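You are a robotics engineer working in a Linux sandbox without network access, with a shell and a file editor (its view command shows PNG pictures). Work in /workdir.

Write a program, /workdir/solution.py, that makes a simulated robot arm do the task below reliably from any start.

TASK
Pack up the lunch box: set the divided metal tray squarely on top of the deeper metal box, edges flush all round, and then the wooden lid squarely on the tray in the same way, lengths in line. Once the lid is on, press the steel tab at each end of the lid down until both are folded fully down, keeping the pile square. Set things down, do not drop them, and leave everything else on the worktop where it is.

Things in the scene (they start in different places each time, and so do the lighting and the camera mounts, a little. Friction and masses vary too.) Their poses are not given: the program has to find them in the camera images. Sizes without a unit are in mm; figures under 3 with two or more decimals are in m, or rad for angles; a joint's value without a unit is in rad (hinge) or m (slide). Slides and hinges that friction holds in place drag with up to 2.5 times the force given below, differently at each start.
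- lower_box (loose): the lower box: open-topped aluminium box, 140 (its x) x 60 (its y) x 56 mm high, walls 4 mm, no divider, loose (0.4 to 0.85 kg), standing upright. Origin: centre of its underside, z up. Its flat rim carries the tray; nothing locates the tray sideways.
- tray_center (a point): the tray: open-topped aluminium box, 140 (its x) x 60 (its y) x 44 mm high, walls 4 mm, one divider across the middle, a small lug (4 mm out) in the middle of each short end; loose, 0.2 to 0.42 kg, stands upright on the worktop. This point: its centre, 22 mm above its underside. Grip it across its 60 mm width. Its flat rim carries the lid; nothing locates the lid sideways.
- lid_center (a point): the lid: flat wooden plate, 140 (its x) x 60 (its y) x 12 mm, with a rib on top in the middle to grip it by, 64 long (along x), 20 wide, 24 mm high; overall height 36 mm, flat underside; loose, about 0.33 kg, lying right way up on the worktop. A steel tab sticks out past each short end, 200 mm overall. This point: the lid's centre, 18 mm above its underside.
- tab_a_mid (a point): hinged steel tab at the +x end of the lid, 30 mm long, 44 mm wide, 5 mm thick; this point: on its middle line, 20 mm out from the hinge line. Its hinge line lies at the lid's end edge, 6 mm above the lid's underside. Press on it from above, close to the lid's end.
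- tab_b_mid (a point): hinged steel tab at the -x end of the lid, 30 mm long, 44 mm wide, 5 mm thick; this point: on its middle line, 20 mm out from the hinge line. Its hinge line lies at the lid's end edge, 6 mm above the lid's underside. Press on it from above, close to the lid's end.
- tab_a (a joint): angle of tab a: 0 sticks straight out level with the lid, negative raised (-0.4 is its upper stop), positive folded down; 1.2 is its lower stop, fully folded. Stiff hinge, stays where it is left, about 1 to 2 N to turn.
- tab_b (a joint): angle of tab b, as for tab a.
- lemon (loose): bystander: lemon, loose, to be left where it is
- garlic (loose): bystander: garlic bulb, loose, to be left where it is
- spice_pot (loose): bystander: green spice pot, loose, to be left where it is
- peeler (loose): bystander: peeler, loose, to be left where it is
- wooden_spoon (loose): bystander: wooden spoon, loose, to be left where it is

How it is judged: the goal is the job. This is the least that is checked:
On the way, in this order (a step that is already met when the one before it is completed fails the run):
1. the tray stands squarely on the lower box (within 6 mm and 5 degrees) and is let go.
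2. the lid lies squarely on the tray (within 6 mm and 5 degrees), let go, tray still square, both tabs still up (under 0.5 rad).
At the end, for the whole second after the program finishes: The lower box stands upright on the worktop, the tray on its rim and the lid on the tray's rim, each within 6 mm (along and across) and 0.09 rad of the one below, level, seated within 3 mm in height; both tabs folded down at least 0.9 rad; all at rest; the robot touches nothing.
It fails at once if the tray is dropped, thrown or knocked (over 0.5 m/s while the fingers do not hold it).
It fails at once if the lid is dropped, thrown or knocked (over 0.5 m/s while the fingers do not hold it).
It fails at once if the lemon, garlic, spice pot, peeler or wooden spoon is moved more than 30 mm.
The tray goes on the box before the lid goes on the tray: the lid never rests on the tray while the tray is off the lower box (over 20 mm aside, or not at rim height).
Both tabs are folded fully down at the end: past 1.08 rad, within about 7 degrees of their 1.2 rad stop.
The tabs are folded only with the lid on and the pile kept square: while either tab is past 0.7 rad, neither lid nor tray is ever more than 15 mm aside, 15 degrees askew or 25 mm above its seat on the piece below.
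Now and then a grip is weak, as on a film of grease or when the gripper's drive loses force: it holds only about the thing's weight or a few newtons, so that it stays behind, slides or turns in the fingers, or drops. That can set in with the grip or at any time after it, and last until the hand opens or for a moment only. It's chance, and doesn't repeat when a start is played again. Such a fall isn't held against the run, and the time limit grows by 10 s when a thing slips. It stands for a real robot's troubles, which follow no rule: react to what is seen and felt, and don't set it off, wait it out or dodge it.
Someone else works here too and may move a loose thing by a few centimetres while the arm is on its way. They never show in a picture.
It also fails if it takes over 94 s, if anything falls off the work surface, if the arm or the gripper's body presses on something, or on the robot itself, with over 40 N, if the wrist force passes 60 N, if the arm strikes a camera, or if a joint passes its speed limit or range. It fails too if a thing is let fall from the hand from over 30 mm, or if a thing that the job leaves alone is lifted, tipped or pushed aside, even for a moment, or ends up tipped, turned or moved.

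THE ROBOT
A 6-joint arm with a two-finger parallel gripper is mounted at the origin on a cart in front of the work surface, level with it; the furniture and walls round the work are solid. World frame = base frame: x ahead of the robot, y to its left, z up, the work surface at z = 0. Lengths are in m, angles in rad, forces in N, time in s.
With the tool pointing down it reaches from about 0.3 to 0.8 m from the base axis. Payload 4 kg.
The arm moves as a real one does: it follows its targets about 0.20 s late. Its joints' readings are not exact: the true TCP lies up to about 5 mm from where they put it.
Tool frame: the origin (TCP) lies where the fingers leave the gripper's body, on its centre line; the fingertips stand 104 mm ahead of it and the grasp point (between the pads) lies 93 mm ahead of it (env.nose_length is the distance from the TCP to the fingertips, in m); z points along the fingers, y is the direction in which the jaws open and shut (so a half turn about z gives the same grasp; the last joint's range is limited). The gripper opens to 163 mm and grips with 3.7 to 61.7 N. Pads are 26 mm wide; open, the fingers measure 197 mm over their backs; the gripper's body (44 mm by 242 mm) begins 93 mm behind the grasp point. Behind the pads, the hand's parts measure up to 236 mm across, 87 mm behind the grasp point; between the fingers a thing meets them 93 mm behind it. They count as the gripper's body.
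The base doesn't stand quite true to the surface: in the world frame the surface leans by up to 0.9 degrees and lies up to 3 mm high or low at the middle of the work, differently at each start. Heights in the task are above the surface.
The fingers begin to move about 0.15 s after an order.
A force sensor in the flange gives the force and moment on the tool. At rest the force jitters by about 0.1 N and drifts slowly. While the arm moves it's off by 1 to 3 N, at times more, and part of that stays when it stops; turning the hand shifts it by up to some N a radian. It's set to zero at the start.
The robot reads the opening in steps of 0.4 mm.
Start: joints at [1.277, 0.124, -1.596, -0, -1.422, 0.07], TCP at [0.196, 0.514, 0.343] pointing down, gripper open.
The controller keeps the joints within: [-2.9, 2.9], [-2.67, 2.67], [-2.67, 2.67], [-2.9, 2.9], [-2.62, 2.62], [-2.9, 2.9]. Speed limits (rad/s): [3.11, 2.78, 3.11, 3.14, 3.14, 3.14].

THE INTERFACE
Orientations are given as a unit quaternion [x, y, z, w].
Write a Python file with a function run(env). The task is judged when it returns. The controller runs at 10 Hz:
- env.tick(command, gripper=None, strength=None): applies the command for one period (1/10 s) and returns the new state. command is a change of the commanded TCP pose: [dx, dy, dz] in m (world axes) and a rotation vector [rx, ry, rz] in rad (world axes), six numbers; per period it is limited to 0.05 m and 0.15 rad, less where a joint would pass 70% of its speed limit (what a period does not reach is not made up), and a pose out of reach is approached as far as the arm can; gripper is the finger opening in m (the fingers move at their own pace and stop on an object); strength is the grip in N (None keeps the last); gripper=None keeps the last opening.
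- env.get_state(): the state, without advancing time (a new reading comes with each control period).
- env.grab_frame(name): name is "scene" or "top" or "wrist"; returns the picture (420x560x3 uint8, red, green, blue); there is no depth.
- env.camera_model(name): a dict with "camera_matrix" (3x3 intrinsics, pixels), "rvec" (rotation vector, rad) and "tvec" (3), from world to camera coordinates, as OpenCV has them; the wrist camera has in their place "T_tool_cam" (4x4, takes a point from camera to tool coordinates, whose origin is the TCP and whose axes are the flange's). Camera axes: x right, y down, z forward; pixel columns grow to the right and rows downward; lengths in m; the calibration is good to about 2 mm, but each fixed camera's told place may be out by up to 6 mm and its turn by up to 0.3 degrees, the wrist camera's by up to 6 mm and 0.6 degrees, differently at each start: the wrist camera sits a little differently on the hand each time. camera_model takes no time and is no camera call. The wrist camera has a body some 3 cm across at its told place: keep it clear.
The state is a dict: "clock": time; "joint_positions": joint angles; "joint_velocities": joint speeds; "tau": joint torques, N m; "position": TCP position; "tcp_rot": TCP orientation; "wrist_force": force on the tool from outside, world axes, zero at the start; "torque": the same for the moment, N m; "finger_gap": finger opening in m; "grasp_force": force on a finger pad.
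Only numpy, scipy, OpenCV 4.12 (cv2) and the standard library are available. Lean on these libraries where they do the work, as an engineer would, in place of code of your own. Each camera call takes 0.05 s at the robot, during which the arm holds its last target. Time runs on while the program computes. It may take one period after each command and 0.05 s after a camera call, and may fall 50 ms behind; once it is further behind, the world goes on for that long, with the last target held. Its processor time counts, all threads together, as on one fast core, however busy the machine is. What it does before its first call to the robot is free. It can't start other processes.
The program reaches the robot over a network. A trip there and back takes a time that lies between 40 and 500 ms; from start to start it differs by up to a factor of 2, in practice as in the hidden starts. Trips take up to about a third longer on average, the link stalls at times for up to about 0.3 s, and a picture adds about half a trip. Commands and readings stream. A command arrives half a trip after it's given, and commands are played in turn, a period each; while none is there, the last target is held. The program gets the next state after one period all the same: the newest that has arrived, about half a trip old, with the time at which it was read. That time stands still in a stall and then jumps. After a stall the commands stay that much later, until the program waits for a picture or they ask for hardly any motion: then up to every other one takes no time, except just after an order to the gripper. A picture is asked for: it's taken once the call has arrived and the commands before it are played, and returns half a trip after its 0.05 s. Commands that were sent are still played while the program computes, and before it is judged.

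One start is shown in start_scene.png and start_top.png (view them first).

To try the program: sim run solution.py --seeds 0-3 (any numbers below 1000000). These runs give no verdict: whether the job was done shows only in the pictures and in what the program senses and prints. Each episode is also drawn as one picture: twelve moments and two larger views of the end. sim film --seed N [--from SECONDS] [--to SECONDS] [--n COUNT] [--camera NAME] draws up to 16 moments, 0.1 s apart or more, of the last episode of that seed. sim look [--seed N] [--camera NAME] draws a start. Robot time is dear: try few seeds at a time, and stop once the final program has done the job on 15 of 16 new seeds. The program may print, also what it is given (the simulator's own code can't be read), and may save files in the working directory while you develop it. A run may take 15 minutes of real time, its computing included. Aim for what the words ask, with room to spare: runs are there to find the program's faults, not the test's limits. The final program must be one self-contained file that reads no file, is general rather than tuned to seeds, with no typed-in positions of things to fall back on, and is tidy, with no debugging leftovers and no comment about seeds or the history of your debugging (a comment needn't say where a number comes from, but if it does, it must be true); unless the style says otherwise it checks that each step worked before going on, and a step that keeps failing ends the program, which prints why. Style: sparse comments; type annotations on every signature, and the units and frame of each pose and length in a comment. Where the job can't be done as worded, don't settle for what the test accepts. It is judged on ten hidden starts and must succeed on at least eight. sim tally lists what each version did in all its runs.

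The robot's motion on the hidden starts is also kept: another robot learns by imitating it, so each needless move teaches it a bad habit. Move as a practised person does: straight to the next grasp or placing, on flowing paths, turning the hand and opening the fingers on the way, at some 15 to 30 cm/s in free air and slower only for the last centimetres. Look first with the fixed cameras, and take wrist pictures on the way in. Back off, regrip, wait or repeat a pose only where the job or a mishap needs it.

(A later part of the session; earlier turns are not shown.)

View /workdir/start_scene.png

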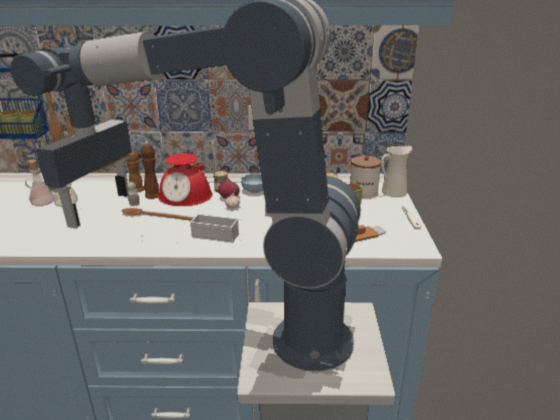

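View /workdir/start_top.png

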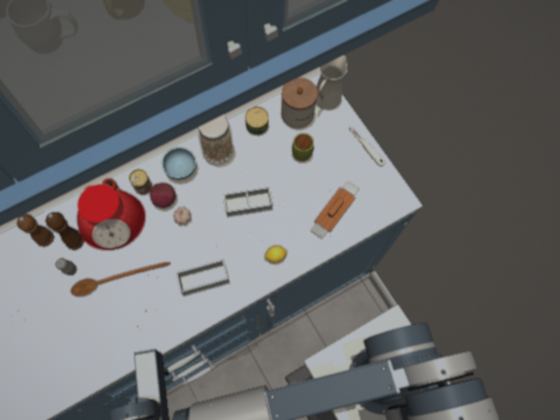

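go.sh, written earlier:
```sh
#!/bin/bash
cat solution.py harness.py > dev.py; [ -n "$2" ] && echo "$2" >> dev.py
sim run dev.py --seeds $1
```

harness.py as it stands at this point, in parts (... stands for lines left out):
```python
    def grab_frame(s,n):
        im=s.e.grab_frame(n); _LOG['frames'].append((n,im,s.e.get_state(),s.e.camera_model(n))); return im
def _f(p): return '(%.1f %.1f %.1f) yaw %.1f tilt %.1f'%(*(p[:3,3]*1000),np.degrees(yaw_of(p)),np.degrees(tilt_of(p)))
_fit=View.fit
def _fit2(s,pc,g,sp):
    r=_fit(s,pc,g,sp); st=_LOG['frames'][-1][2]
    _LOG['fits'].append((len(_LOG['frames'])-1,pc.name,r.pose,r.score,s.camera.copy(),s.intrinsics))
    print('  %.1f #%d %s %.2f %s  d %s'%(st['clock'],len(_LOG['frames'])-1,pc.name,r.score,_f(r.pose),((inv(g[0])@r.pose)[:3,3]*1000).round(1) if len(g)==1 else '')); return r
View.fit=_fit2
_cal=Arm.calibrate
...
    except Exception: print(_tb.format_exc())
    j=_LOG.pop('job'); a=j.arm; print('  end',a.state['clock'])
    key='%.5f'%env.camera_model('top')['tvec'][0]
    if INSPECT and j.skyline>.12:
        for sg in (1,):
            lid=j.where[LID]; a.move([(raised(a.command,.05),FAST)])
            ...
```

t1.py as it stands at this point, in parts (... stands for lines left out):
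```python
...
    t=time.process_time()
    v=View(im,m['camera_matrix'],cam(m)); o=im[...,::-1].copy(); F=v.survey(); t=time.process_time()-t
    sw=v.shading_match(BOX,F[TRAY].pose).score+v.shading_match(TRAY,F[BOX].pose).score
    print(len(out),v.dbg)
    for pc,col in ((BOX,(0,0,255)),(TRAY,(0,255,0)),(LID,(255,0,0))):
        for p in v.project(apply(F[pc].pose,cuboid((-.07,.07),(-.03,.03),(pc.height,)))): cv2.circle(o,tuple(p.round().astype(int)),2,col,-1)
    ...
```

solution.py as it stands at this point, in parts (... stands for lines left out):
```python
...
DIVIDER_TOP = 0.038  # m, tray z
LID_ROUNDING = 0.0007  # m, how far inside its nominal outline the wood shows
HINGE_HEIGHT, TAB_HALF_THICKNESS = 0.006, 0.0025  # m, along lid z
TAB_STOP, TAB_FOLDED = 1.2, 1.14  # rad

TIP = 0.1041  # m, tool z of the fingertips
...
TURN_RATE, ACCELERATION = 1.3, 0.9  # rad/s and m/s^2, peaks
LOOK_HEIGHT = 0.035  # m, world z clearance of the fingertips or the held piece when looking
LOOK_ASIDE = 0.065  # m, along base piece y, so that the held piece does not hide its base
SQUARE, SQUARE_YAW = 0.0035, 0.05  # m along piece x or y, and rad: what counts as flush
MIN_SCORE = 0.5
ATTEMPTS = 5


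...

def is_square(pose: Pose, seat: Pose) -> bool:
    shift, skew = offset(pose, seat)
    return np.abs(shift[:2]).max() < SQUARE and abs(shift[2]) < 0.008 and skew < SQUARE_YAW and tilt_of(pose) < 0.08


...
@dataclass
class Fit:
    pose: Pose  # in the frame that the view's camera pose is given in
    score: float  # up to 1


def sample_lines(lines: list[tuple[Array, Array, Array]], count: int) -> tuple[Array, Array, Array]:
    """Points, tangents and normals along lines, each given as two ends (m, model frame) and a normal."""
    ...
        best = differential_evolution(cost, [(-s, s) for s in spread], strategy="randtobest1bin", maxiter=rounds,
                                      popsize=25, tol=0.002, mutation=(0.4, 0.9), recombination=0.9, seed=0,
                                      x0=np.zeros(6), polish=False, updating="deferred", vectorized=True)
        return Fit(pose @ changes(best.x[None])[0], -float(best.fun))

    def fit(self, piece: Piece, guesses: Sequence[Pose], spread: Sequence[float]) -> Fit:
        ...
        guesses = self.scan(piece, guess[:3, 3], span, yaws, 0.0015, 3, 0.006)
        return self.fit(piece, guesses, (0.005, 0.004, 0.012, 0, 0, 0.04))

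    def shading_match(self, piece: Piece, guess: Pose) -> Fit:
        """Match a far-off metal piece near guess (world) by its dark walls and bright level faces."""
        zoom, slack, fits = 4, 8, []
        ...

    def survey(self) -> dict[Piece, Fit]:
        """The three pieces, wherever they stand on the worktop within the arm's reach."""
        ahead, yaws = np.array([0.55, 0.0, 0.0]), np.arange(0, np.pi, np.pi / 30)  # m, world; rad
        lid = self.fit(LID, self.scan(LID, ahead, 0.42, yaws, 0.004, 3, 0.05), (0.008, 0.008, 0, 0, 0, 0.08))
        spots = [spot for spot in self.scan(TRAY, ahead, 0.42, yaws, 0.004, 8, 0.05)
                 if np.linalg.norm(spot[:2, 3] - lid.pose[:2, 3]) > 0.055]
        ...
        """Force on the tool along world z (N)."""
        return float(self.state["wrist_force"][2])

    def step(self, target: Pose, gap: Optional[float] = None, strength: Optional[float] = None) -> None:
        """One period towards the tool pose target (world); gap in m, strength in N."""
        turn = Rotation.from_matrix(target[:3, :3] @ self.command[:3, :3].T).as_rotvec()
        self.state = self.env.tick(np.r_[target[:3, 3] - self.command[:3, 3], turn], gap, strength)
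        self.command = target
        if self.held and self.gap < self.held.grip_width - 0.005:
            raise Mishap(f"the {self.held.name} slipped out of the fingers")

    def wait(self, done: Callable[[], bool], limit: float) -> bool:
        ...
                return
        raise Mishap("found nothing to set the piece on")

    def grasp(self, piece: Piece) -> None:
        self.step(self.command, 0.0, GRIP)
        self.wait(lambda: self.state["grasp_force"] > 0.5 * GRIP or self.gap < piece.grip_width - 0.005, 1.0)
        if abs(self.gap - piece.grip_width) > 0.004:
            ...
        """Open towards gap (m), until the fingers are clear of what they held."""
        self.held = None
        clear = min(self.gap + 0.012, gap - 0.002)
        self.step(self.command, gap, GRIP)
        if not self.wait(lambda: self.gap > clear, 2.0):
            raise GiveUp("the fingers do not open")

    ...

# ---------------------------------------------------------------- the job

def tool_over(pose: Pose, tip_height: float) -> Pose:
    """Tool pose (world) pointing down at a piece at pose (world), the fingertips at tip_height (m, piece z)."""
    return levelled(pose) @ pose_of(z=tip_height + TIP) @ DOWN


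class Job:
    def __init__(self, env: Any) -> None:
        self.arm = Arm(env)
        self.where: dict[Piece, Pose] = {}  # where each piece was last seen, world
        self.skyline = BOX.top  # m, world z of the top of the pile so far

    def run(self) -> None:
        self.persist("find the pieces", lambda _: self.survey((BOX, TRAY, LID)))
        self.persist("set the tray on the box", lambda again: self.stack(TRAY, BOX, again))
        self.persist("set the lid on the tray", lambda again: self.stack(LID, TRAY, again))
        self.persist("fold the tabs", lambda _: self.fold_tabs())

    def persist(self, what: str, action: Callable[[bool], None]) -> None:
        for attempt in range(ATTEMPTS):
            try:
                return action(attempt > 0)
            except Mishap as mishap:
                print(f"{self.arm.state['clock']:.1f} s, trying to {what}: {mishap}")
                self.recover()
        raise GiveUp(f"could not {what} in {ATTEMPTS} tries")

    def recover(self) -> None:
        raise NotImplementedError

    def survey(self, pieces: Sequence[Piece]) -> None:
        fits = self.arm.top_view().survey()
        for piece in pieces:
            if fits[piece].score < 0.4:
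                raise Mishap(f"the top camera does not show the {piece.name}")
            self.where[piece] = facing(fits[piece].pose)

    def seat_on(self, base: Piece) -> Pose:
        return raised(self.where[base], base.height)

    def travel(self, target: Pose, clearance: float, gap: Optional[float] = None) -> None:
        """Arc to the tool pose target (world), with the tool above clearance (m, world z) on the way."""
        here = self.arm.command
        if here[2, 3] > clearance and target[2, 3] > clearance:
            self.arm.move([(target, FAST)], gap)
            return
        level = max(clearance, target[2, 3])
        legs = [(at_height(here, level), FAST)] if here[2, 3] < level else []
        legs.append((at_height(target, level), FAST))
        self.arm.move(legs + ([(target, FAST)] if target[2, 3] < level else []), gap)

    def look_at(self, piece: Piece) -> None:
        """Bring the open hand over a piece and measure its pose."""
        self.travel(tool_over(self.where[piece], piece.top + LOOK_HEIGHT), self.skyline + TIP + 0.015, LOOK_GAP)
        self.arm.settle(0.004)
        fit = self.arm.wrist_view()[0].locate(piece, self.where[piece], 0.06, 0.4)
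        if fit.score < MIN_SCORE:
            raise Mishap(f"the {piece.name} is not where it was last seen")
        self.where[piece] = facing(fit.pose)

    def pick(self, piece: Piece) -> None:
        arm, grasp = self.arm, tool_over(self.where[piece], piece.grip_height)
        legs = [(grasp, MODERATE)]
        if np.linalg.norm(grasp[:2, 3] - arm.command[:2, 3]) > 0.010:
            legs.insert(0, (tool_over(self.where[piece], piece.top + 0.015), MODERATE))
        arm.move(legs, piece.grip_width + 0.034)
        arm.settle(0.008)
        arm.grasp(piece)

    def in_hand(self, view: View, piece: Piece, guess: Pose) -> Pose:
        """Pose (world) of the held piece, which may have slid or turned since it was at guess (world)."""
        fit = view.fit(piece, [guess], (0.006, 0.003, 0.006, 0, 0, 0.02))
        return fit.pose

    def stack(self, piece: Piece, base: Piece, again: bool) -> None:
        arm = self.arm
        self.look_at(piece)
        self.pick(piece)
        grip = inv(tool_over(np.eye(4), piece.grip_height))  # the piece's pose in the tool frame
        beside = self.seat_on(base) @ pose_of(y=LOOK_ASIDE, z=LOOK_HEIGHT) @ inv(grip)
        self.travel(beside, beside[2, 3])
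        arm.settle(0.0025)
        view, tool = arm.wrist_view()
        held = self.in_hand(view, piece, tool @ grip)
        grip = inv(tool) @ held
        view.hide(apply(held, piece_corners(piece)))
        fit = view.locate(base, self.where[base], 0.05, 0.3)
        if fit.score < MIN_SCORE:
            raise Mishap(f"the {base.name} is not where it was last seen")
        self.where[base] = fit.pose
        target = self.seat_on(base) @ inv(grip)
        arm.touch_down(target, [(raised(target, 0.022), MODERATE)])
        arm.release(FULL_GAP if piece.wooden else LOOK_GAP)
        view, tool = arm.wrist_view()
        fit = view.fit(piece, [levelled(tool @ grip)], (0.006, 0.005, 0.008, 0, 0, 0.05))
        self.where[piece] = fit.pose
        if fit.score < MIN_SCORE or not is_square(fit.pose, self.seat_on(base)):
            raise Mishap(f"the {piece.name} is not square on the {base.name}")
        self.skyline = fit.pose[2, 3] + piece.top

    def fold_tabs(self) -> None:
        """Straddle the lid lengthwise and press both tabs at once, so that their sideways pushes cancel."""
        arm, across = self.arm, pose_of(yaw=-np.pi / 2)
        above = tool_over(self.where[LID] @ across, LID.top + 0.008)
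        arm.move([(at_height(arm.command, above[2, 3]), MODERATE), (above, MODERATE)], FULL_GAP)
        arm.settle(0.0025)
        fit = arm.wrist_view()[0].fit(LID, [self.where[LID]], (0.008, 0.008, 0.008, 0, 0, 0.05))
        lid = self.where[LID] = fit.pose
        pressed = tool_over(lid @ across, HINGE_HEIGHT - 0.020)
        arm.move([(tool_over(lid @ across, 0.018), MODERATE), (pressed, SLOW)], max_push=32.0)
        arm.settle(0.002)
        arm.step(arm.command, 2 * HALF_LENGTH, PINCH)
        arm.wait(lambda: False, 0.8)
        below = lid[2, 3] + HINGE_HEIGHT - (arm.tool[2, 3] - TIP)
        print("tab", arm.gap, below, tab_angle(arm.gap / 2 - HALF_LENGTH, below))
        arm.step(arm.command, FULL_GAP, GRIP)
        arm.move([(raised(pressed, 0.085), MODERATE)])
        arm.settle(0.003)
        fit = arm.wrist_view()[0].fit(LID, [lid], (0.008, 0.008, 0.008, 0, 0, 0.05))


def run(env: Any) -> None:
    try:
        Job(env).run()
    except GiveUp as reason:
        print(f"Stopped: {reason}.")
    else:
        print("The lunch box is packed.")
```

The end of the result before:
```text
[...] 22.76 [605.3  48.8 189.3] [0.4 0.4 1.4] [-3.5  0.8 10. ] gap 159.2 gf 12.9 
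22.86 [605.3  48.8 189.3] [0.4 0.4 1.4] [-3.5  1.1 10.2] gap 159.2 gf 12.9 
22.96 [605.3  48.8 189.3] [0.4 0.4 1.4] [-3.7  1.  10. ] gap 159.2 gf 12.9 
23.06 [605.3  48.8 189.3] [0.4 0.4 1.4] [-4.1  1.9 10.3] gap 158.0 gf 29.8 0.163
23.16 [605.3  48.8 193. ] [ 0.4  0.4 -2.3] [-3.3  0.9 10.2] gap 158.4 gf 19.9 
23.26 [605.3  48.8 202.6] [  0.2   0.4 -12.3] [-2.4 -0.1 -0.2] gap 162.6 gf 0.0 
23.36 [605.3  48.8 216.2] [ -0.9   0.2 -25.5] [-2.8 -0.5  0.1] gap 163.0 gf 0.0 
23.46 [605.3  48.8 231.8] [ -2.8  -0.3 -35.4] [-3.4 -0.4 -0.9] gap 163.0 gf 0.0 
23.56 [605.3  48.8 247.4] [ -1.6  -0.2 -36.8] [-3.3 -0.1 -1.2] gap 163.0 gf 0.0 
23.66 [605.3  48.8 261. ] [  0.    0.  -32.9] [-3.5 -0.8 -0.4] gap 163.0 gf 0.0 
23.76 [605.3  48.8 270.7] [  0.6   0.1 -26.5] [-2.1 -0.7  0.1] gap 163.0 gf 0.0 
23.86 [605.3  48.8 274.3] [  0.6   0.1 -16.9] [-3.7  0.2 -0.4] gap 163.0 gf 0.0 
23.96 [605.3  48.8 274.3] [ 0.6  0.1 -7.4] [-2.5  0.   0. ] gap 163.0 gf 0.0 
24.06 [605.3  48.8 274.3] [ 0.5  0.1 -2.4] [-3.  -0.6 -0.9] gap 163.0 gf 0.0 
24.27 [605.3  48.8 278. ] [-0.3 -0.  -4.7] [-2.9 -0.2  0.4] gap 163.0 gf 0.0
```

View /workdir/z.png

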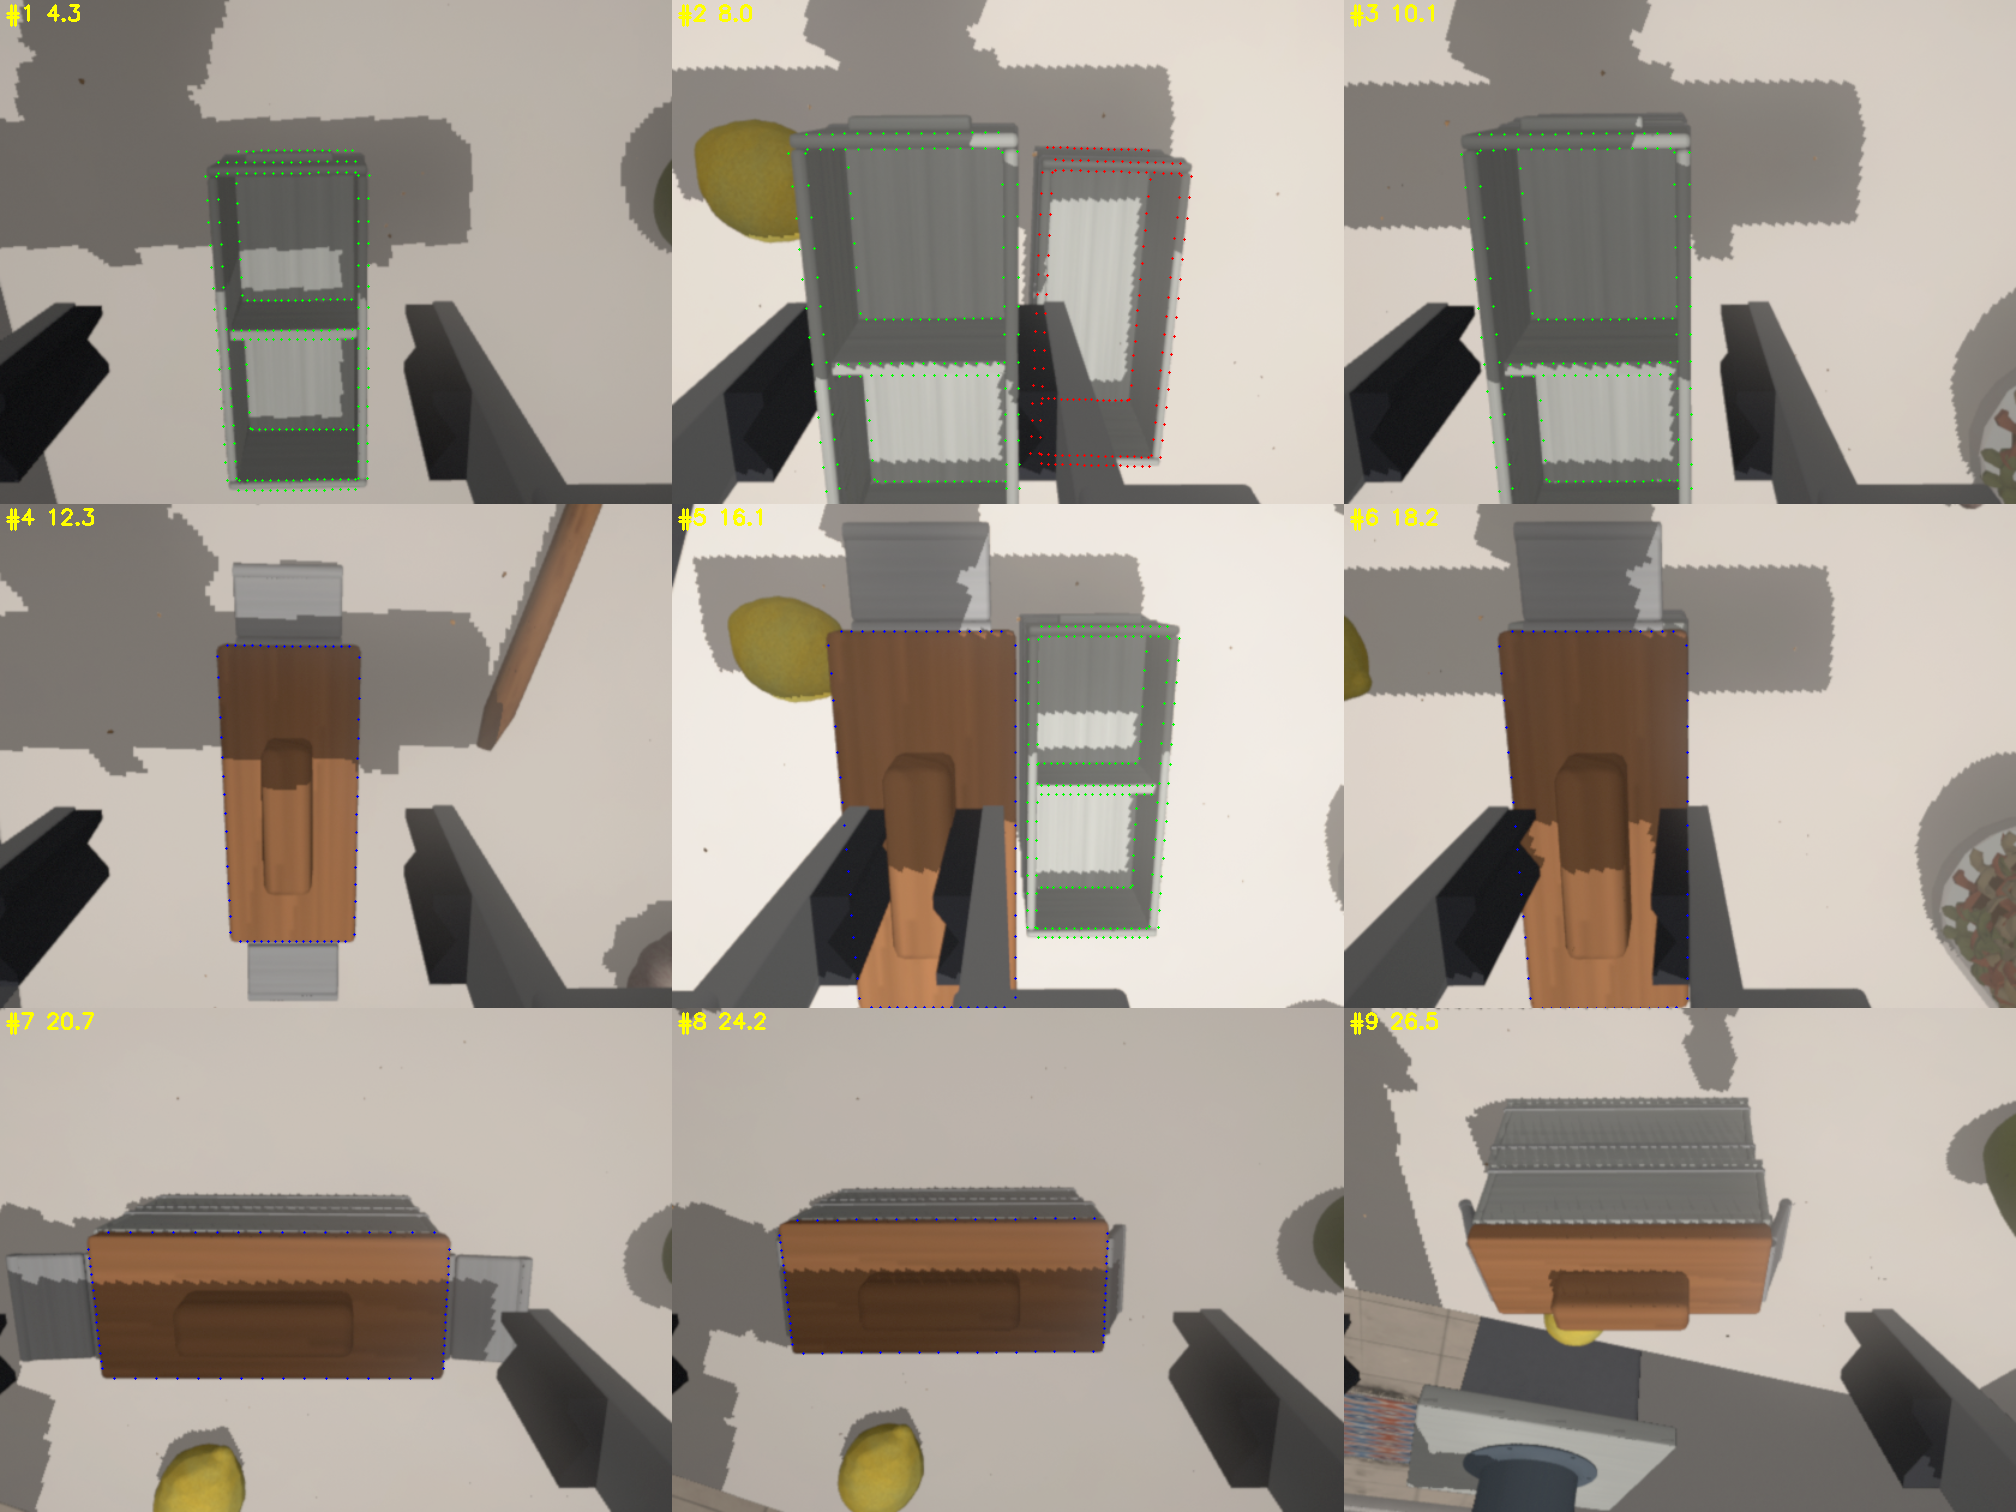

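```bash
cd /workdir; python3 - <<'E'
s=open('solution.py').read()
s=s.replace("TAB_STOP, TAB_FOLDED = 1.2, 1.14  # rad","""PRESS_DEPTH = 0.0215  # m, fingertips below the hinge line, along lid z
TAB_FOLDED = 1.16  # rad, least mean angle of the two tabs; their stop is at 1.2
WORK_X = (0.36, 0.82)  # m, world x from the worktop's front edge to the end of the arm's reach""")
s=s.replace("SQUARE, SQUARE_YAW = 0.0035, 0.05","SQUARE, SQUARE_YAW = 0.004, 0.05")
s=s.replace("MIN_SCORE = 0.5\n","LEVEL = 0.06  # rad, the tilt below which a piece counts as level\nMIN_SCORE = 0.45\n")
s=s.replace("and tilt_of(pose) < 0.08","and tilt_of(pose) < LEVEL")
s=s.replace("    score: float  # up to 1\n","    score: float  # up to 1\n    seen: float = 1.0  # share of the model's edges that nothing hid\n")
s=s.replace("-float(best.fun))","-float(best.fun), float(seen.mean()))")
import re
s=re.sub(r"        self.dbg = .*\n","",s)
s=s.replace('''        ahead, yaws = np.array([0.55, 0.0, 0.0]), np.arange(0, np.pi, np.pi / 30)  # m, world; rad
''','''        for xs in ((-0.2, WORK_X[0]), (WORK_X[1], 1.3)):
            self.hide(cuboid(xs, (-0.9, 0.9), (0.0,)))
        ahead, yaws = np.array([np.mean(WORK_X), 0.0, 0.0]), np.arange(0, np.pi, np.pi / 30)  # m, world; rad
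''')
s=s.replace('''    def shading_match(''','''    def fit_loose(self, piece: Piece, guesses: Sequence[Pose], spread: Sequence[float]) -> Fit:
        """As fit, for a piece that may be tilted: level unless a tilt shows clearly."""
        tilted = self.fit(piece, guesses, spread)
        tilted = self.fit(piece, [tilted.pose], (0.004, 0.004, 0.008, *np.minimum(spread[3:], 0.08)))
        level = self.fit(piece, [guesses[0], levelled(tilted.pose)], (0.006, 0.004, 0.008, 0, 0, 0.03))
        return tilted if tilt_of(tilted.pose) > LEVEL and tilted.score > level.score + 0.03 else level

    def is_box(self, tray: Fit) -> bool:
        """Whether what was fitted as the tray looks more like the box."""
        box = self.fit(BOX, [raised(tray.pose, TRAY.height - BOX.height)], (0.005, 0.005, 0.008, 0, 0, 0.03))
        return box.score > tray.score + 0.05

    def shading_match(''')
s=s.replace('''    def grasp(self, piece: Piece) -> None:
''','''    def grasp(self, piece: Piece) -> None:
''').replace("self.step(self.command, gap, GRIP)\n        if not","self.step(self.command, gap)\n        if not")
a=s.index("def tool_over(");b=s.index("def run(env")
s=s[:a]+'''def tool_over(pose: Pose, tip_height: float) -> Pose:
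    """Tool pose (world) pointing down at a piece at pose (world), the fingertips at tip_height (m, piece z).

    It follows the piece's pitch but keeps the jaws' axis level.
    """
    unrolled = rigid(Rotation.from_euler("yz", [-np.arcsin(pose[2, 0]), yaw_of(pose)]), pose[:3, 3])
    return unrolled @ pose_of(z=tip_height + TIP) @ DOWN


class Job:
    def __init__(self, env: Any) -> None:
        self.arm = Arm(env)
        self.home = self.arm.command  # tool pose, world, out of the top camera's way
        self.where: dict[Piece, Pose] = {}  # where each piece was last seen, world
        self.lid_spot = np.eye(4)  # where the lid lay at first, world
        self.grip = np.eye(4)  # the held piece's pose in the tool frame
        self.pile = [BOX]
        self.astray: set[Piece] = set()  # pieces that a mishap may have moved

    def run(self) -> None:
        steps: list[tuple[str, Callable[[], None]]] = [
            ("find the pieces", self.find_all),
            ("set the tray on the box", lambda: self.stack(TRAY, BOX)),
            ("set the lid on the tray", lambda: self.stack(LID, TRAY)),
            ("fold the tabs", self.fold_tabs)]
        failures = [0] * len(steps)
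        while True:
            index = len(self.pile) if self.where else 0
            what, action = steps[index]
            try:
                action()
                if action == self.fold_tabs:
                    return
            except Mishap as mishap:
                print(f"At {self.arm.state['clock']:.1f} s, trying to {what}: {mishap}.")
                self.recover()
                failures[index] += 1
                if failures[index] == ATTEMPTS:
                    raise GiveUp(f"could not {what} in {ATTEMPTS} tries; at the last, {mishap}") from mishap

    def recover(self) -> None:
        """Open the hand, unless it still holds its piece."""
        arm, piece = self.arm, self.arm.held
        if piece and arm.has_slipped():
            self.where[piece] = at_height(levelled(arm.tool @ self.grip), self.where[BOX][2, 3])
            self.astray.add(piece)
            arm.held = None
        if not arm.held and arm.gap < LOOK_GAP - 0.002:
            arm.release(LOOK_GAP)

    @property
    def skyline(self) -> float:
        """World z (m) of the top of the pile so far."""
        return self.where[self.pile[-1]][2, 3] + self.pile[-1].top

    def seat_on(self, base: Piece) -> Pose:
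        return raised(self.where[base], base.height)

    def travel(self, target: Pose, clearance: float, gap: Optional[float] = None) -> None:
        """Arc to the tool pose target (world), with the tool above clearance (m, world z) on the way."""
        here, level = self.arm.command, max(clearance, target[2, 3])
        legs = [(at_height(here, level), FAST)] if here[2, 3] < clearance - 0.003 else []
        if target[2, 3] < clearance and np.linalg.norm((target - here)[:2, 3]) > 0.02:
            legs.append((at_height(target, level), FAST))
        self.arm.move([*legs, (target, FAST)], gap)

    def survey(self, pieces: Sequence[Piece]) -> None:
        """Find pieces with the top camera."""
        fits = self.arm.top_view().survey()
        for piece in pieces:
            if fits[piece].score < 0.35:
                raise Mishap(f"the top camera does not show the {piece.name}")
        self.where.update({piece: facing(fits[piece].pose) for piece in pieces})

    def find_all(self) -> None:
        self.survey((BOX, TRAY, LID))
        self.lid_spot = self.where[LID]

    def search(self, piece: Piece, base: Piece) -> None:
        """Find a stray piece from higher up: on the worktop, on its base or leaning on it."""
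        guess, table = levelled(self.where[piece]), self.where[BOX][2, 3]
        by_pile = np.linalg.norm((guess - self.where[base])[:2, 3]) < 0.17
        lookout = at_height(tool_over(guess, 0.0), (self.skyline if by_pile else table + 0.04) + piece.top + TIP + 0.03)
        self.travel(lookout, lookout[2, 3], LOOK_GAP)
        self.arm.settle(0.003)
        view = self.arm.wrist_view()[0]
        yaws = yaw_of(guess) + np.arange(-np.pi / 2, np.pi / 2, 0.06)
        fits = []
        for z in np.linspace(table, self.skyline, 4) if by_pile else (table, table + 0.02):
            for spot in view.scan(piece, at_height(guess, z)[:3, 3], 0.11, yaws, 0.002, 2, 0.02):
                fits.append(view.fit(piece, [spot], (0.008, 0.008, 0.015, 0.3, 0.3, 0.08)))
        for rough in sorted(fits, key=lambda f: -f.score)[:3]:
            fit = view.fit_loose(piece, [rough.pose], (0.008, 0.008, 0.012, 0.25, 0.25, 0.06))
            if fit.score > MIN_SCORE and not (piece is TRAY and view.is_box(fit)):
                self.where[piece] = facing(fit.pose)
                return
        self.travel(self.home, self.home[2, 3])
        self.arm.settle(0.02)
        self.survey((piece,))

    def look_at(self, piece: Piece) -> None:
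        """Bring the open hand over a piece and measure its pose."""
        guess = self.where[piece]
        self.travel(tool_over(guess, piece.top + LOOK_HEIGHT), self.skyline + TIP + 0.015, LOOK_GAP)
        self.arm.settle(0.003)
        view = self.arm.wrist_view()[0]
        if tilt_of(guess) > LEVEL:
            fit = view.fit_loose(piece, [guess], (0.008, 0.008, 0.012, 0.15, 0.15, 0.06))
        else:
            fit = view.locate(piece, guess, 0.06, 0.4)
        if piece is TRAY and piece not in self.astray and view.is_box(fit):
            self.where[TRAY], self.where[BOX] = self.where[BOX], guess
            raise Mishap("this is the box, not the tray")
        self.astray.add(piece)
        if fit.score < MIN_SCORE:
            raise Mishap(f"the {piece.name} is not where it was last seen")
        self.where[piece] = facing(fit.pose)

    def pick(self, piece: Piece) -> None:
        arm, grasp = self.arm, tool_over(self.where[piece], piece.grip_height)
        legs = [(grasp, MODERATE)]
        if np.linalg.norm(apply(inv(grasp), arm.command[:3, 3])[:2]) > 0.010:
            legs.insert(0, (tool_over(self.where[piece], piece.top + 0.018), MODERATE))
        arm.move(legs, piece.grip_width + 0.034)
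        arm.settle(0.012)
        arm.grasp(piece)
        self.grip = inv(tool_over(np.eye(4), piece.grip_height))
        self.astray.discard(piece)

    def carry(self, piece: Piece, base: Piece) -> None:
        """Bring the held piece beside its base, and measure both in the same picture."""
        arm = self.arm
        for _ in range(3):
            beside = self.seat_on(base) @ pose_of(y=LOOK_ASIDE, z=LOOK_HEIGHT) @ inv(self.grip)
            self.travel(beside, beside[2, 3])
            arm.settle(0.0025)
            view, tool = arm.wrist_view()
            held = view.fit_loose(piece, [tool @ self.grip], (0.025, 0.005, 0.025, 0, 0.4, 0.01))
            if held.score < 0.35:
                break
            self.grip = inv(tool) @ held.pose
            view.hide(apply(held.pose, piece_corners(piece)))
            fit = view.locate(base, self.where[base], 0.06, 0.4)
            if fit.score < MIN_SCORE:
                self.where[base] = self.where[base] @ pose_of(y=0.03)
                continue
            self.where[base] = fit.pose
            if fit.seen > 0.5:
                return
        raise Mishap(f"the {piece.name} and the {base.name} do not both show clearly")

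    def put_lid_back(self) -> None:
        target = self.lid_spot @ inv(self.grip)
        self.travel(raised(target, 0.025), self.arm.command[2, 3])
        self.arm.touch_down(target, [])
        self.arm.release(LOOK_GAP)
        self.where[LID] = self.lid_spot

    def stack(self, piece: Piece, base: Piece) -> None:
        arm = self.arm
        if not arm.held:
            first_try = piece not in self.astray
            if not first_try:
                self.search(piece, base)
            self.look_at(piece)
            if piece is LID and first_try:
                self.lid_spot = self.where[LID]
            self.pick(piece)
        self.carry(piece, base)
        if base is TRAY and not is_square(self.where[TRAY], self.seat_on(BOX)):
            self.put_lid_back()
            self.pile.pop()
            raise Mishap("the tray has shifted since it was set on the box")
        target = self.seat_on(base) @ inv(self.grip)
        arm.touch_down(target, [(raised(target, 0.022), MODERATE)])
        arm.release(FULL_GAP if piece is LID else LOOK_GAP)
        view, tool = arm.wrist_view()
        fit = view.fit(piece, [self.seat_on(base)], (0.008, 0.008, 0.008, 0, 0, 0.08))
        self.where[piece] = fit.pose
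        if fit.score < MIN_SCORE or not is_square(fit.pose, self.seat_on(base)):
            self.astray.add(piece)
            raise Mishap(f"the {piece.name} is not square on the {base.name}")
        self.pile.append(piece)

    def lid_is_square(self) -> bool:
        self.arm.settle(0.003)
        fit = self.arm.wrist_view()[0].fit(LID, [self.where[LID]], (0.008, 0.008, 0.008, 0, 0, 0.08))
        self.where[LID] = fit.pose
        return fit.score > MIN_SCORE and is_square(fit.pose, self.seat_on(TRAY))

    def fold_tabs(self) -> None:
        """Straddle the lid lengthwise and press both tabs at once, so that their sideways pushes cancel."""
        arm, across = self.arm, pose_of(yaw=-np.pi / 2)
        above = tool_over(self.where[LID] @ across, LID.top + 0.008)
        arm.move([(at_height(arm.command, above[2, 3]), MODERATE), (above, MODERATE)], FULL_GAP)
        if not self.lid_is_square():
            if self.pressed:
                raise GiveUp("the lid shifted while its tabs were pressed")
            self.astray.add(self.pile.pop())
            raise Mishap("the lid has shifted since it was set on the tray")
        lid, self.pressed = self.where[LID] @ across, True
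        arm.move([(tool_over(lid, 0.018), MODERATE), (tool_over(lid, HINGE_HEIGHT - PRESS_DEPTH), SLOW)], max_push=32.0)
        arm.settle(0.003)
        # A light pinch meets both stops; the opening at which it stalls gives the tabs' angle.
        arm.step(arm.command, 2 * HALF_LENGTH, PINCH)
        arm.wait(lambda: arm.state["grasp_force"] > 0.9 * PINCH, 0.8)
        angle = tab_angle(arm.gap / 2 - HALF_LENGTH, lid[2, 3] + HINGE_HEIGHT + TIP - arm.tool[2, 3])
        arm.step(arm.command, FULL_GAP)
        arm.move([(raised(above, 0.02), MODERATE)])
        if angle < TAB_FOLDED:
            raise Mishap(f"the tabs are down by only {angle:.2f} rad")
        if not self.lid_is_square():
            raise GiveUp("the lid shifted while its tabs were pressed")


'''+s[b:]
s=s.replace("        self.astray: set[Piece] = set()  # pieces that a mishap may have moved\n","        self.astray: set[Piece] = set()  # pieces to search for, should they be needed again\n        self.pressed = False\n")
s=s.replace('''        if self.held and self.gap < self.held.grip_width - 0.005:
            raise''','''        if self.held and self.has_slipped():
            raise''').replace('''    def step(self, target''','''    def has_slipped(self) -> bool:
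        return self.held is not None and self.gap < self.held.grip_width - 0.005

    def step(self, target''')
open('solution.py','w').write(s)
s=open('harness.py').read()
s=s.replace("    print('  %.1f #%d %s %.2f %s  d %s'%(st['clock'],len(_LOG['frames'])-1,pc.name,r.score,_f(r.pose),((inv(g[0])@r.pose)[:3,3]*1000).round(1) if len(g)==1 else '')); return r","    return r")
s=s.replace("    _LOG['fits'].append((len(_LOG['frames'])-1,pc.name,r.pose,r.score,s.camera.copy(),s.intrinsics))\n","")
a=s.index("_fit=View.fit");b=s.index("_cal=Arm")
s=s[:a]+'''_dep=[0]
def _wrap(name):
    f=getattr(View,name)
    def g(s,pc,*a):
        _dep[0]+=1
        try: r=f(s,pc,*a)
        finally: _dep[0]-=1
        if _dep[0]==0:
            k=len(_LOG['frames'])-1; st=_LOG['frames'][-1][2]
            if name=='is_box': 
                if r: print('  is_box')
                return r
            if name=='fit' and a[1][3]==0.3: return r
            _LOG['fits'].append((k,pc.name,r.pose,r.score,s.camera.copy(),s.intrinsics))
            g0=a[0][0] if isinstance(a[0],list) else a[0]
            if k: print('  %.1f #%d %s %.2f seen %.2f %s d %s'%(st['clock'],k,pc.name,r.score,r.seen,_f(r.pose),((inv(g0)@r.pose)[:3,3]*1000).round(1)))
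        return r
    setattr(View,name,g)
for _n in ('fit','fit_loose','locate','is_box'): _wrap(_n)
_ta=tab_angle
def tab_angle(a,b):
    r=_ta(a,b); print('  tab %.3f out %.1f below %.1f'%(r,a*1000,b*1000)); return r
'''+s[b:]
s=s.replace("j.skyline>.12","len(j.pile)==3")
open('harness.py','w').write(s)
s=open('t1.py').read()
s=s.replace("print(len(out),v.dbg)","print(len(out),[round(f.score,2) for f in F.values()],end='; ')")
open('t1.py','w').write(s)
E
OMP_NUM_THREADS=1 python3 t1.py; echo; ./go.sh 2-5 INSPECT=True
```

View /workdir/z.png

```text
0 [0.95, 0.94, 0.65]; 1 [0.69, 0.7, 0.74]; 2 [0.98, 0.96, 0.68]; 3 [0.97, 0.95, 0.76]; 4 [0.93, 0.9, 0.71]; 5 [0.93, 0.96, 0.77]; 6 [0.97, 0.97, 0.76]; 7 [0.93, 0.94, 0.72]; 8 [0.92, 0.94, 0.67]; 9 [0.94, 0.96, 0.63]; 10 [0.47, 0.63, 0.65]; 11 [0.91, 0.88, 0.63]; 12 [0.97, 0.97, 0.67]; 13 [0.65, 0.69, 0.62]; 14 [0.96, 0.95, 0.79]; 15 [0.6, 0.52, 0.66]; 16 [0.99, 0.96, 0.67]; 17 [0.92, 0.91, 0.64]; 18 [0.91, 0.94, 0.78]; 19 [0.97, 0.95, 0.66]; 20 [0.81, 0.73, 0.66]; 21 [0.93, 0.92, 0.67]; 22 [0.97, 0.97, 0.73]; 23 [0.9, 0.87, 0.81]; 24 [0.93, 0.96, 0.74]; 25 [0.97, 0.93, 0.7]; 26 [0.97, 0.96, 0.7]; 27 [0.95, 0.95, 0.7]; 28 [0.95, 0.98, 0.76]; 29 [0.98, 0.94, 0.75]; 30 [0.93, 0.89, 0.69]; 31 [0.97, 0.89, 0.64]; 32 [0.88, 0.93, 0.69]; 33 [0.98, 0.97, 0.77]; 34 [0.71, 0.62, 0.75]; 35 [0.54, 0.64, 0.75]; 36 [0.95, 0.97, 0.74]; 37 [0.97, 0.97, 0.79]; 38 [0.85, 0.91, 0.71]; 39 [0.98, 0.95, 0.68]; 40 [0.84, 0.89, 0.69]; 41 [0.96, 0.97, 0.74]; 
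seed 2: ran (41.85 s, 2.89 s of it while the program computed)
  peaks (forces smoothed over 0.04 s; joint_speed as a share of its limit): {'wrist_N': 58.0, 'joint_speed': 0.39}; upsets: ['tray was moved 19 mm at 2.6 s']
  printed:
      calib True [-5.3  2.1 -0.9]
      3.6 #1 tray 0.74 seen 1.00 (640.6 61.1 2.4) yaw 66.3 tilt 0.0 d [ -7.4 -18.    2.4]
      7.7 #2 tray 0.62 seen 0.68 (432.0 308.8 86.4) yaw 69.1 tilt 0.1 d [ 0.2 -0.3 -5.4]
      7.7 #2 box 0.71 seen 0.59 (491.7 285.5 -7.9) yaw 67.9 tilt 0.0 d [-0.1 -0.2 -7.9]
      touch 10.8 mm vs expected
      9.8 #3 tray 0.71 seen 0.79 (494.0 286.6 57.5) yaw 67.9 tilt 0.0 d [ 1.9 -1.7  9.3]
    At 9.8 s, trying to set the tray on the box: the tray is not square on the box.
      10.8 #4 tray 0.75 seen 1.00 (496.4 288.1 61.1) yaw 67.6 tilt 0.6 d [0.  0.  0.1]
      12.4 #5 tray 0.74 seen 1.00 (495.5 287.6 60.4) yaw 67.8 tilt 0.0 d [-0.8  0.6 -0.7]
      15.2 #6 tray 0.71 seen 0.59 (432.4 309.9 82.2) yaw 67.8 tilt 0.0 d [ 0.2 -0.4 -1. ]
      15.2 #6 box 0.79 seen 0.53 (489.6 284.1 -3.2) yaw 67.9 tilt 0.0 d [-2.   1.4  4.7]
      touch 7.6 mm vs expected
      17.4 #7 tray 0.70 seen 0.76 (490.9 284.4 57.2) yaw 68.2 tilt 0.0 d [ 0.7 -1.1  4.4]
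      20.6 #8 lid 0.83 seen 1.00 (486.7 -173.6 -3.3) yaw 71.1 tilt 0.0 d [-6.   2.7 -3.3]
    At 22.6 s, trying to set the lid on the tray: the lid slipped out of the fingers.
      23.6 #9 lid 0.86 seen 1.00 (482.9 -172.7 -3.3) yaw 71.1 tilt 0.9 d [-0.  0.  0.]
      25.3 #10 lid 0.86 seen 1.00 (483.8 -172.4 -3.4) yaw 71.2 tilt 0.0 d [ 0.6 -0.8 -0.2]
      30.0 #11 lid 0.85 seen 0.45 (430.8 307.6 137.7) yaw 68.1 tilt 0.0 d [-0.1 -0.2  0.8]
      30.0 #11 tray 0.76 seen 0.99 (492.1 285.4 60.5) yaw 67.9 tilt 0.0 d [ 1.3 -0.8  3.2]
      touch -1.2 mm vs expected
      32.7 #12 lid 0.83 seen 0.72 (492.9 285.6 102.4) yaw 68.3 tilt 0.0 d [ 0.5 -0.6 -2. ]
      35.1 #13 lid 0.82 seen 1.00 (492.5 284.8 101.3) yaw 67.9 tilt 0.0 d [-0.9  0.  -1.2]
      tab 1.227 out 10.2 below 20.9
      38.2 #14 lid 0.83 seen 1.00 (491.8 282.5 101.8) yaw 68.8 tilt 0.0 d [-2.4 -0.2  0.6]
    The lunch box is packed.
      end 38.1667
      key 0.32579
seed 3: ran (28.42 s, 0.85 s of it while the program computed)
  peaks (forces smoothed over 0.04 s; joint_speed as a share of its limit): {'wrist_N': 11.61, 'joint_speed': 0.54}; upsets: ['tray was moved 25 mm at 2.8 s']
  printed:
      calib True [-0.7  1.  -4.8]
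      4.3 #1 tray 0.62 seen 1.00 (500.7 -185.0 -3.0) yaw 71.6 tilt 0.0 d [17.9 19.1 -3. ]
      8.0 #2 tray 0.65 seen 0.60 (521.1 46.4 88.6) yaw 92.8 tilt 0.0 d [-1.   0.3 -3.4]
      8.0 #2 box 0.70 seen 0.61 (586.7 51.2 -1.6) yaw 93.2 tilt 0.0 d [ 0.  -0.4 -1.6]
      touch -0.8 mm vs expected
      10.5 #3 tray 0.64 seen 0.68 (587.2 51.8 53.5) yaw 93.3 tilt 0.0 d [ 0.6 -0.5 -0.9]
      12.7 #4 lid 0.82 seen 1.00 (477.9 282.3 -2.7) yaw 89.8 tilt 0.0 d [ 3.7 -3.1 -2.7]
      16.2 #5 lid 0.68 seen 0.47 (522.9 48.2 128.8) yaw 93.3 tilt 0.0 d [-1.2 -0.7 -4.4]
      16.2 #5 tray 0.65 seen 1.00 (587.2 51.9 57.2) yaw 93.1 tilt 0.0 d [ 0.1 -0.   3.7]
      touch -6.0 mm vs expected
      19.4 #6 lid 0.78 seen 0.52 (587.8 52.5 98.8) yaw 93.2 tilt 0.0 d [ 0.6 -0.7 -2.4]
      21.8 #7 lid 0.78 seen 1.00 (587.6 51.9 97.7) yaw 93.0 tilt 0.0 d [-0.6  0.2 -1.1]
      tab 1.226 out 10.0 below 20.4
      24.7 #8 lid 0.78 seen 1.00 (587.3 52.1 98.2) yaw 93.3 tilt 0.0 d [0.2 0.3 0.6]
    The lunch box is packed.
      end 24.7333
      key 0.31477
seed 4: ran (29.81 s, 0.86 s of it while the program computed)
  peaks (forces smoothed over 0.04 s; joint_speed as a share of its limit): {'wrist_N': 8.16, 'joint_speed': 0.39}
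  printed:
      calib True [-0.1  1.   2.6]
      3.7 #1 tray 0.79 seen 0.92 (624.5 49.4 6.6) yaw 72.3 tilt 0.0 d [  1.2 -10.9   6.6]
      7.6 #2 tray 0.69 seen 0.60 (456.4 322.0 85.5) yaw 68.7 tilt 0.1 d [-1.6  0.7 -6.2]
      7.6 #2 box 0.67 seen 0.71 (528.0 298.3 6.3) yaw 67.5 tilt 0.0 d [ 1.4 -9.8  6.3]
      touch -4.0 mm vs expected
      10.5 #3 tray 0.70 seen 0.68 (528.6 298.8 57.9) yaw 67.5 tilt 0.0 d [ 0.7 -0.3 -4.3]
      13.7 #4 lid 0.83 seen 1.00 (522.0 -180.5 5.3) yaw 87.9 tilt 0.0 d [-4.4 -8.4  5.3]
      18.2 #5 lid 0.87 seen 0.45 (468.7 323.3 137.2) yaw 67.1 tilt 0.2 d [-0.2 -0.1 -1. ]
      18.2 #5 tray 0.72 seen 0.99 (529.2 299.3 62.2) yaw 67.4 tilt 0.0 d [ 0.7 -0.4  4.3]
      touch -2.2 mm vs expected
      20.8 #6 lid 0.83 seen 0.50 (530.0 299.9 104.1) yaw 67.7 tilt 0.0 d [ 0.8 -0.5 -2.2]
      23.2 #7 lid 0.79 seen 1.00 (529.4 299.2 102.9) yaw 67.3 tilt 0.0 d [-0.8  0.3 -1.2]
      tab 1.227 out 10.0 below 20.4
      26.2 #8 lid 0.77 seen 1.00 (528.6 298.1 103.7) yaw 67.9 tilt 0.0 d [-1.4  0.3  0.8]
    The lunch box is packed.
      end 26.1583
      key 0.33162
seed 5: ran (27.25 s, 0.92 s of it while the program computed)
  peaks (forces smoothed over 0.04 s; joint_speed as a share of its limit): {'wrist_N': 21.37, 'joint_speed': 0.4}
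  printed:
      calib True [3.4 2.6 0.5]
      2.8 #1 tray 0.75 seen 0.91 (521.7 316.0 5.2) yaw 65.6 tilt 0.0 d [-1.  -4.5  5.2]
      7.4 #2 tray 0.80 seen 0.58 (405.1 -135.2 86.6) yaw 78.1 tilt 0.1 d [-2.6  0.8 -5.7]
      7.4 #2 box 0.81 seen 0.58 (472.2 -155.0 -4.3) yaw 77.9 tilt 0.0 d [-7.1 -4.2 -4.3]
      touch -0.7 mm vs expected
      9.9 #3 tray 0.77 seen 0.66 (473.0 -154.7 51.1) yaw 78.0 tilt 0.0 d [ 0.5 -0.7 -0.6]
      12.1 #4 lid 0.85 seen 1.00 (584.9 49.9 -1.6) yaw 75.3 tilt 0.0 d [-1.3 -4.6 -1.6]
      15.8 #5 lid 0.85 seen 0.45 (410.4 -141.1 131.4) yaw 78.2 tilt 0.1 d [-0.9 -0.5  0.6]
      15.8 #5 tray 0.71 seen 0.97 (474.0 -154.6 54.0) yaw 77.6 tilt 0.0 d [ 0.3 -1.   2.9]
      touch -0.3 mm vs expected
      18.2 #6 lid 0.82 seen 0.48 (474.7 -154.3 97.3) yaw 77.6 tilt 0.0 d [ 0.4 -0.6 -0.7]
      20.7 #7 lid 0.82 seen 1.00 (474.5 -154.8 96.3) yaw 77.2 tilt 0.0 d [-0.6  0.  -0.9]
      tab 1.228 out 10.0 below 20.5
      23.6 #8 lid 0.84 seen 1.00 (474.0 -155.0 97.1) yaw 77.8 tilt 0.0 d [-0.3  0.5  0.8]
    The lunch box is packed.
      end 23.6
      key 0.31683
seed 2 drawn, picture: /workdir/pics/film_9_2.png
seed 3 drawn, picture: /workdir/pics/film_9_3.png
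seed 4 drawn, picture: /workdir/pics/film_9_4.png
seed 5 drawn, picture: /workdir/pics/film_9_5.png
4 run
```

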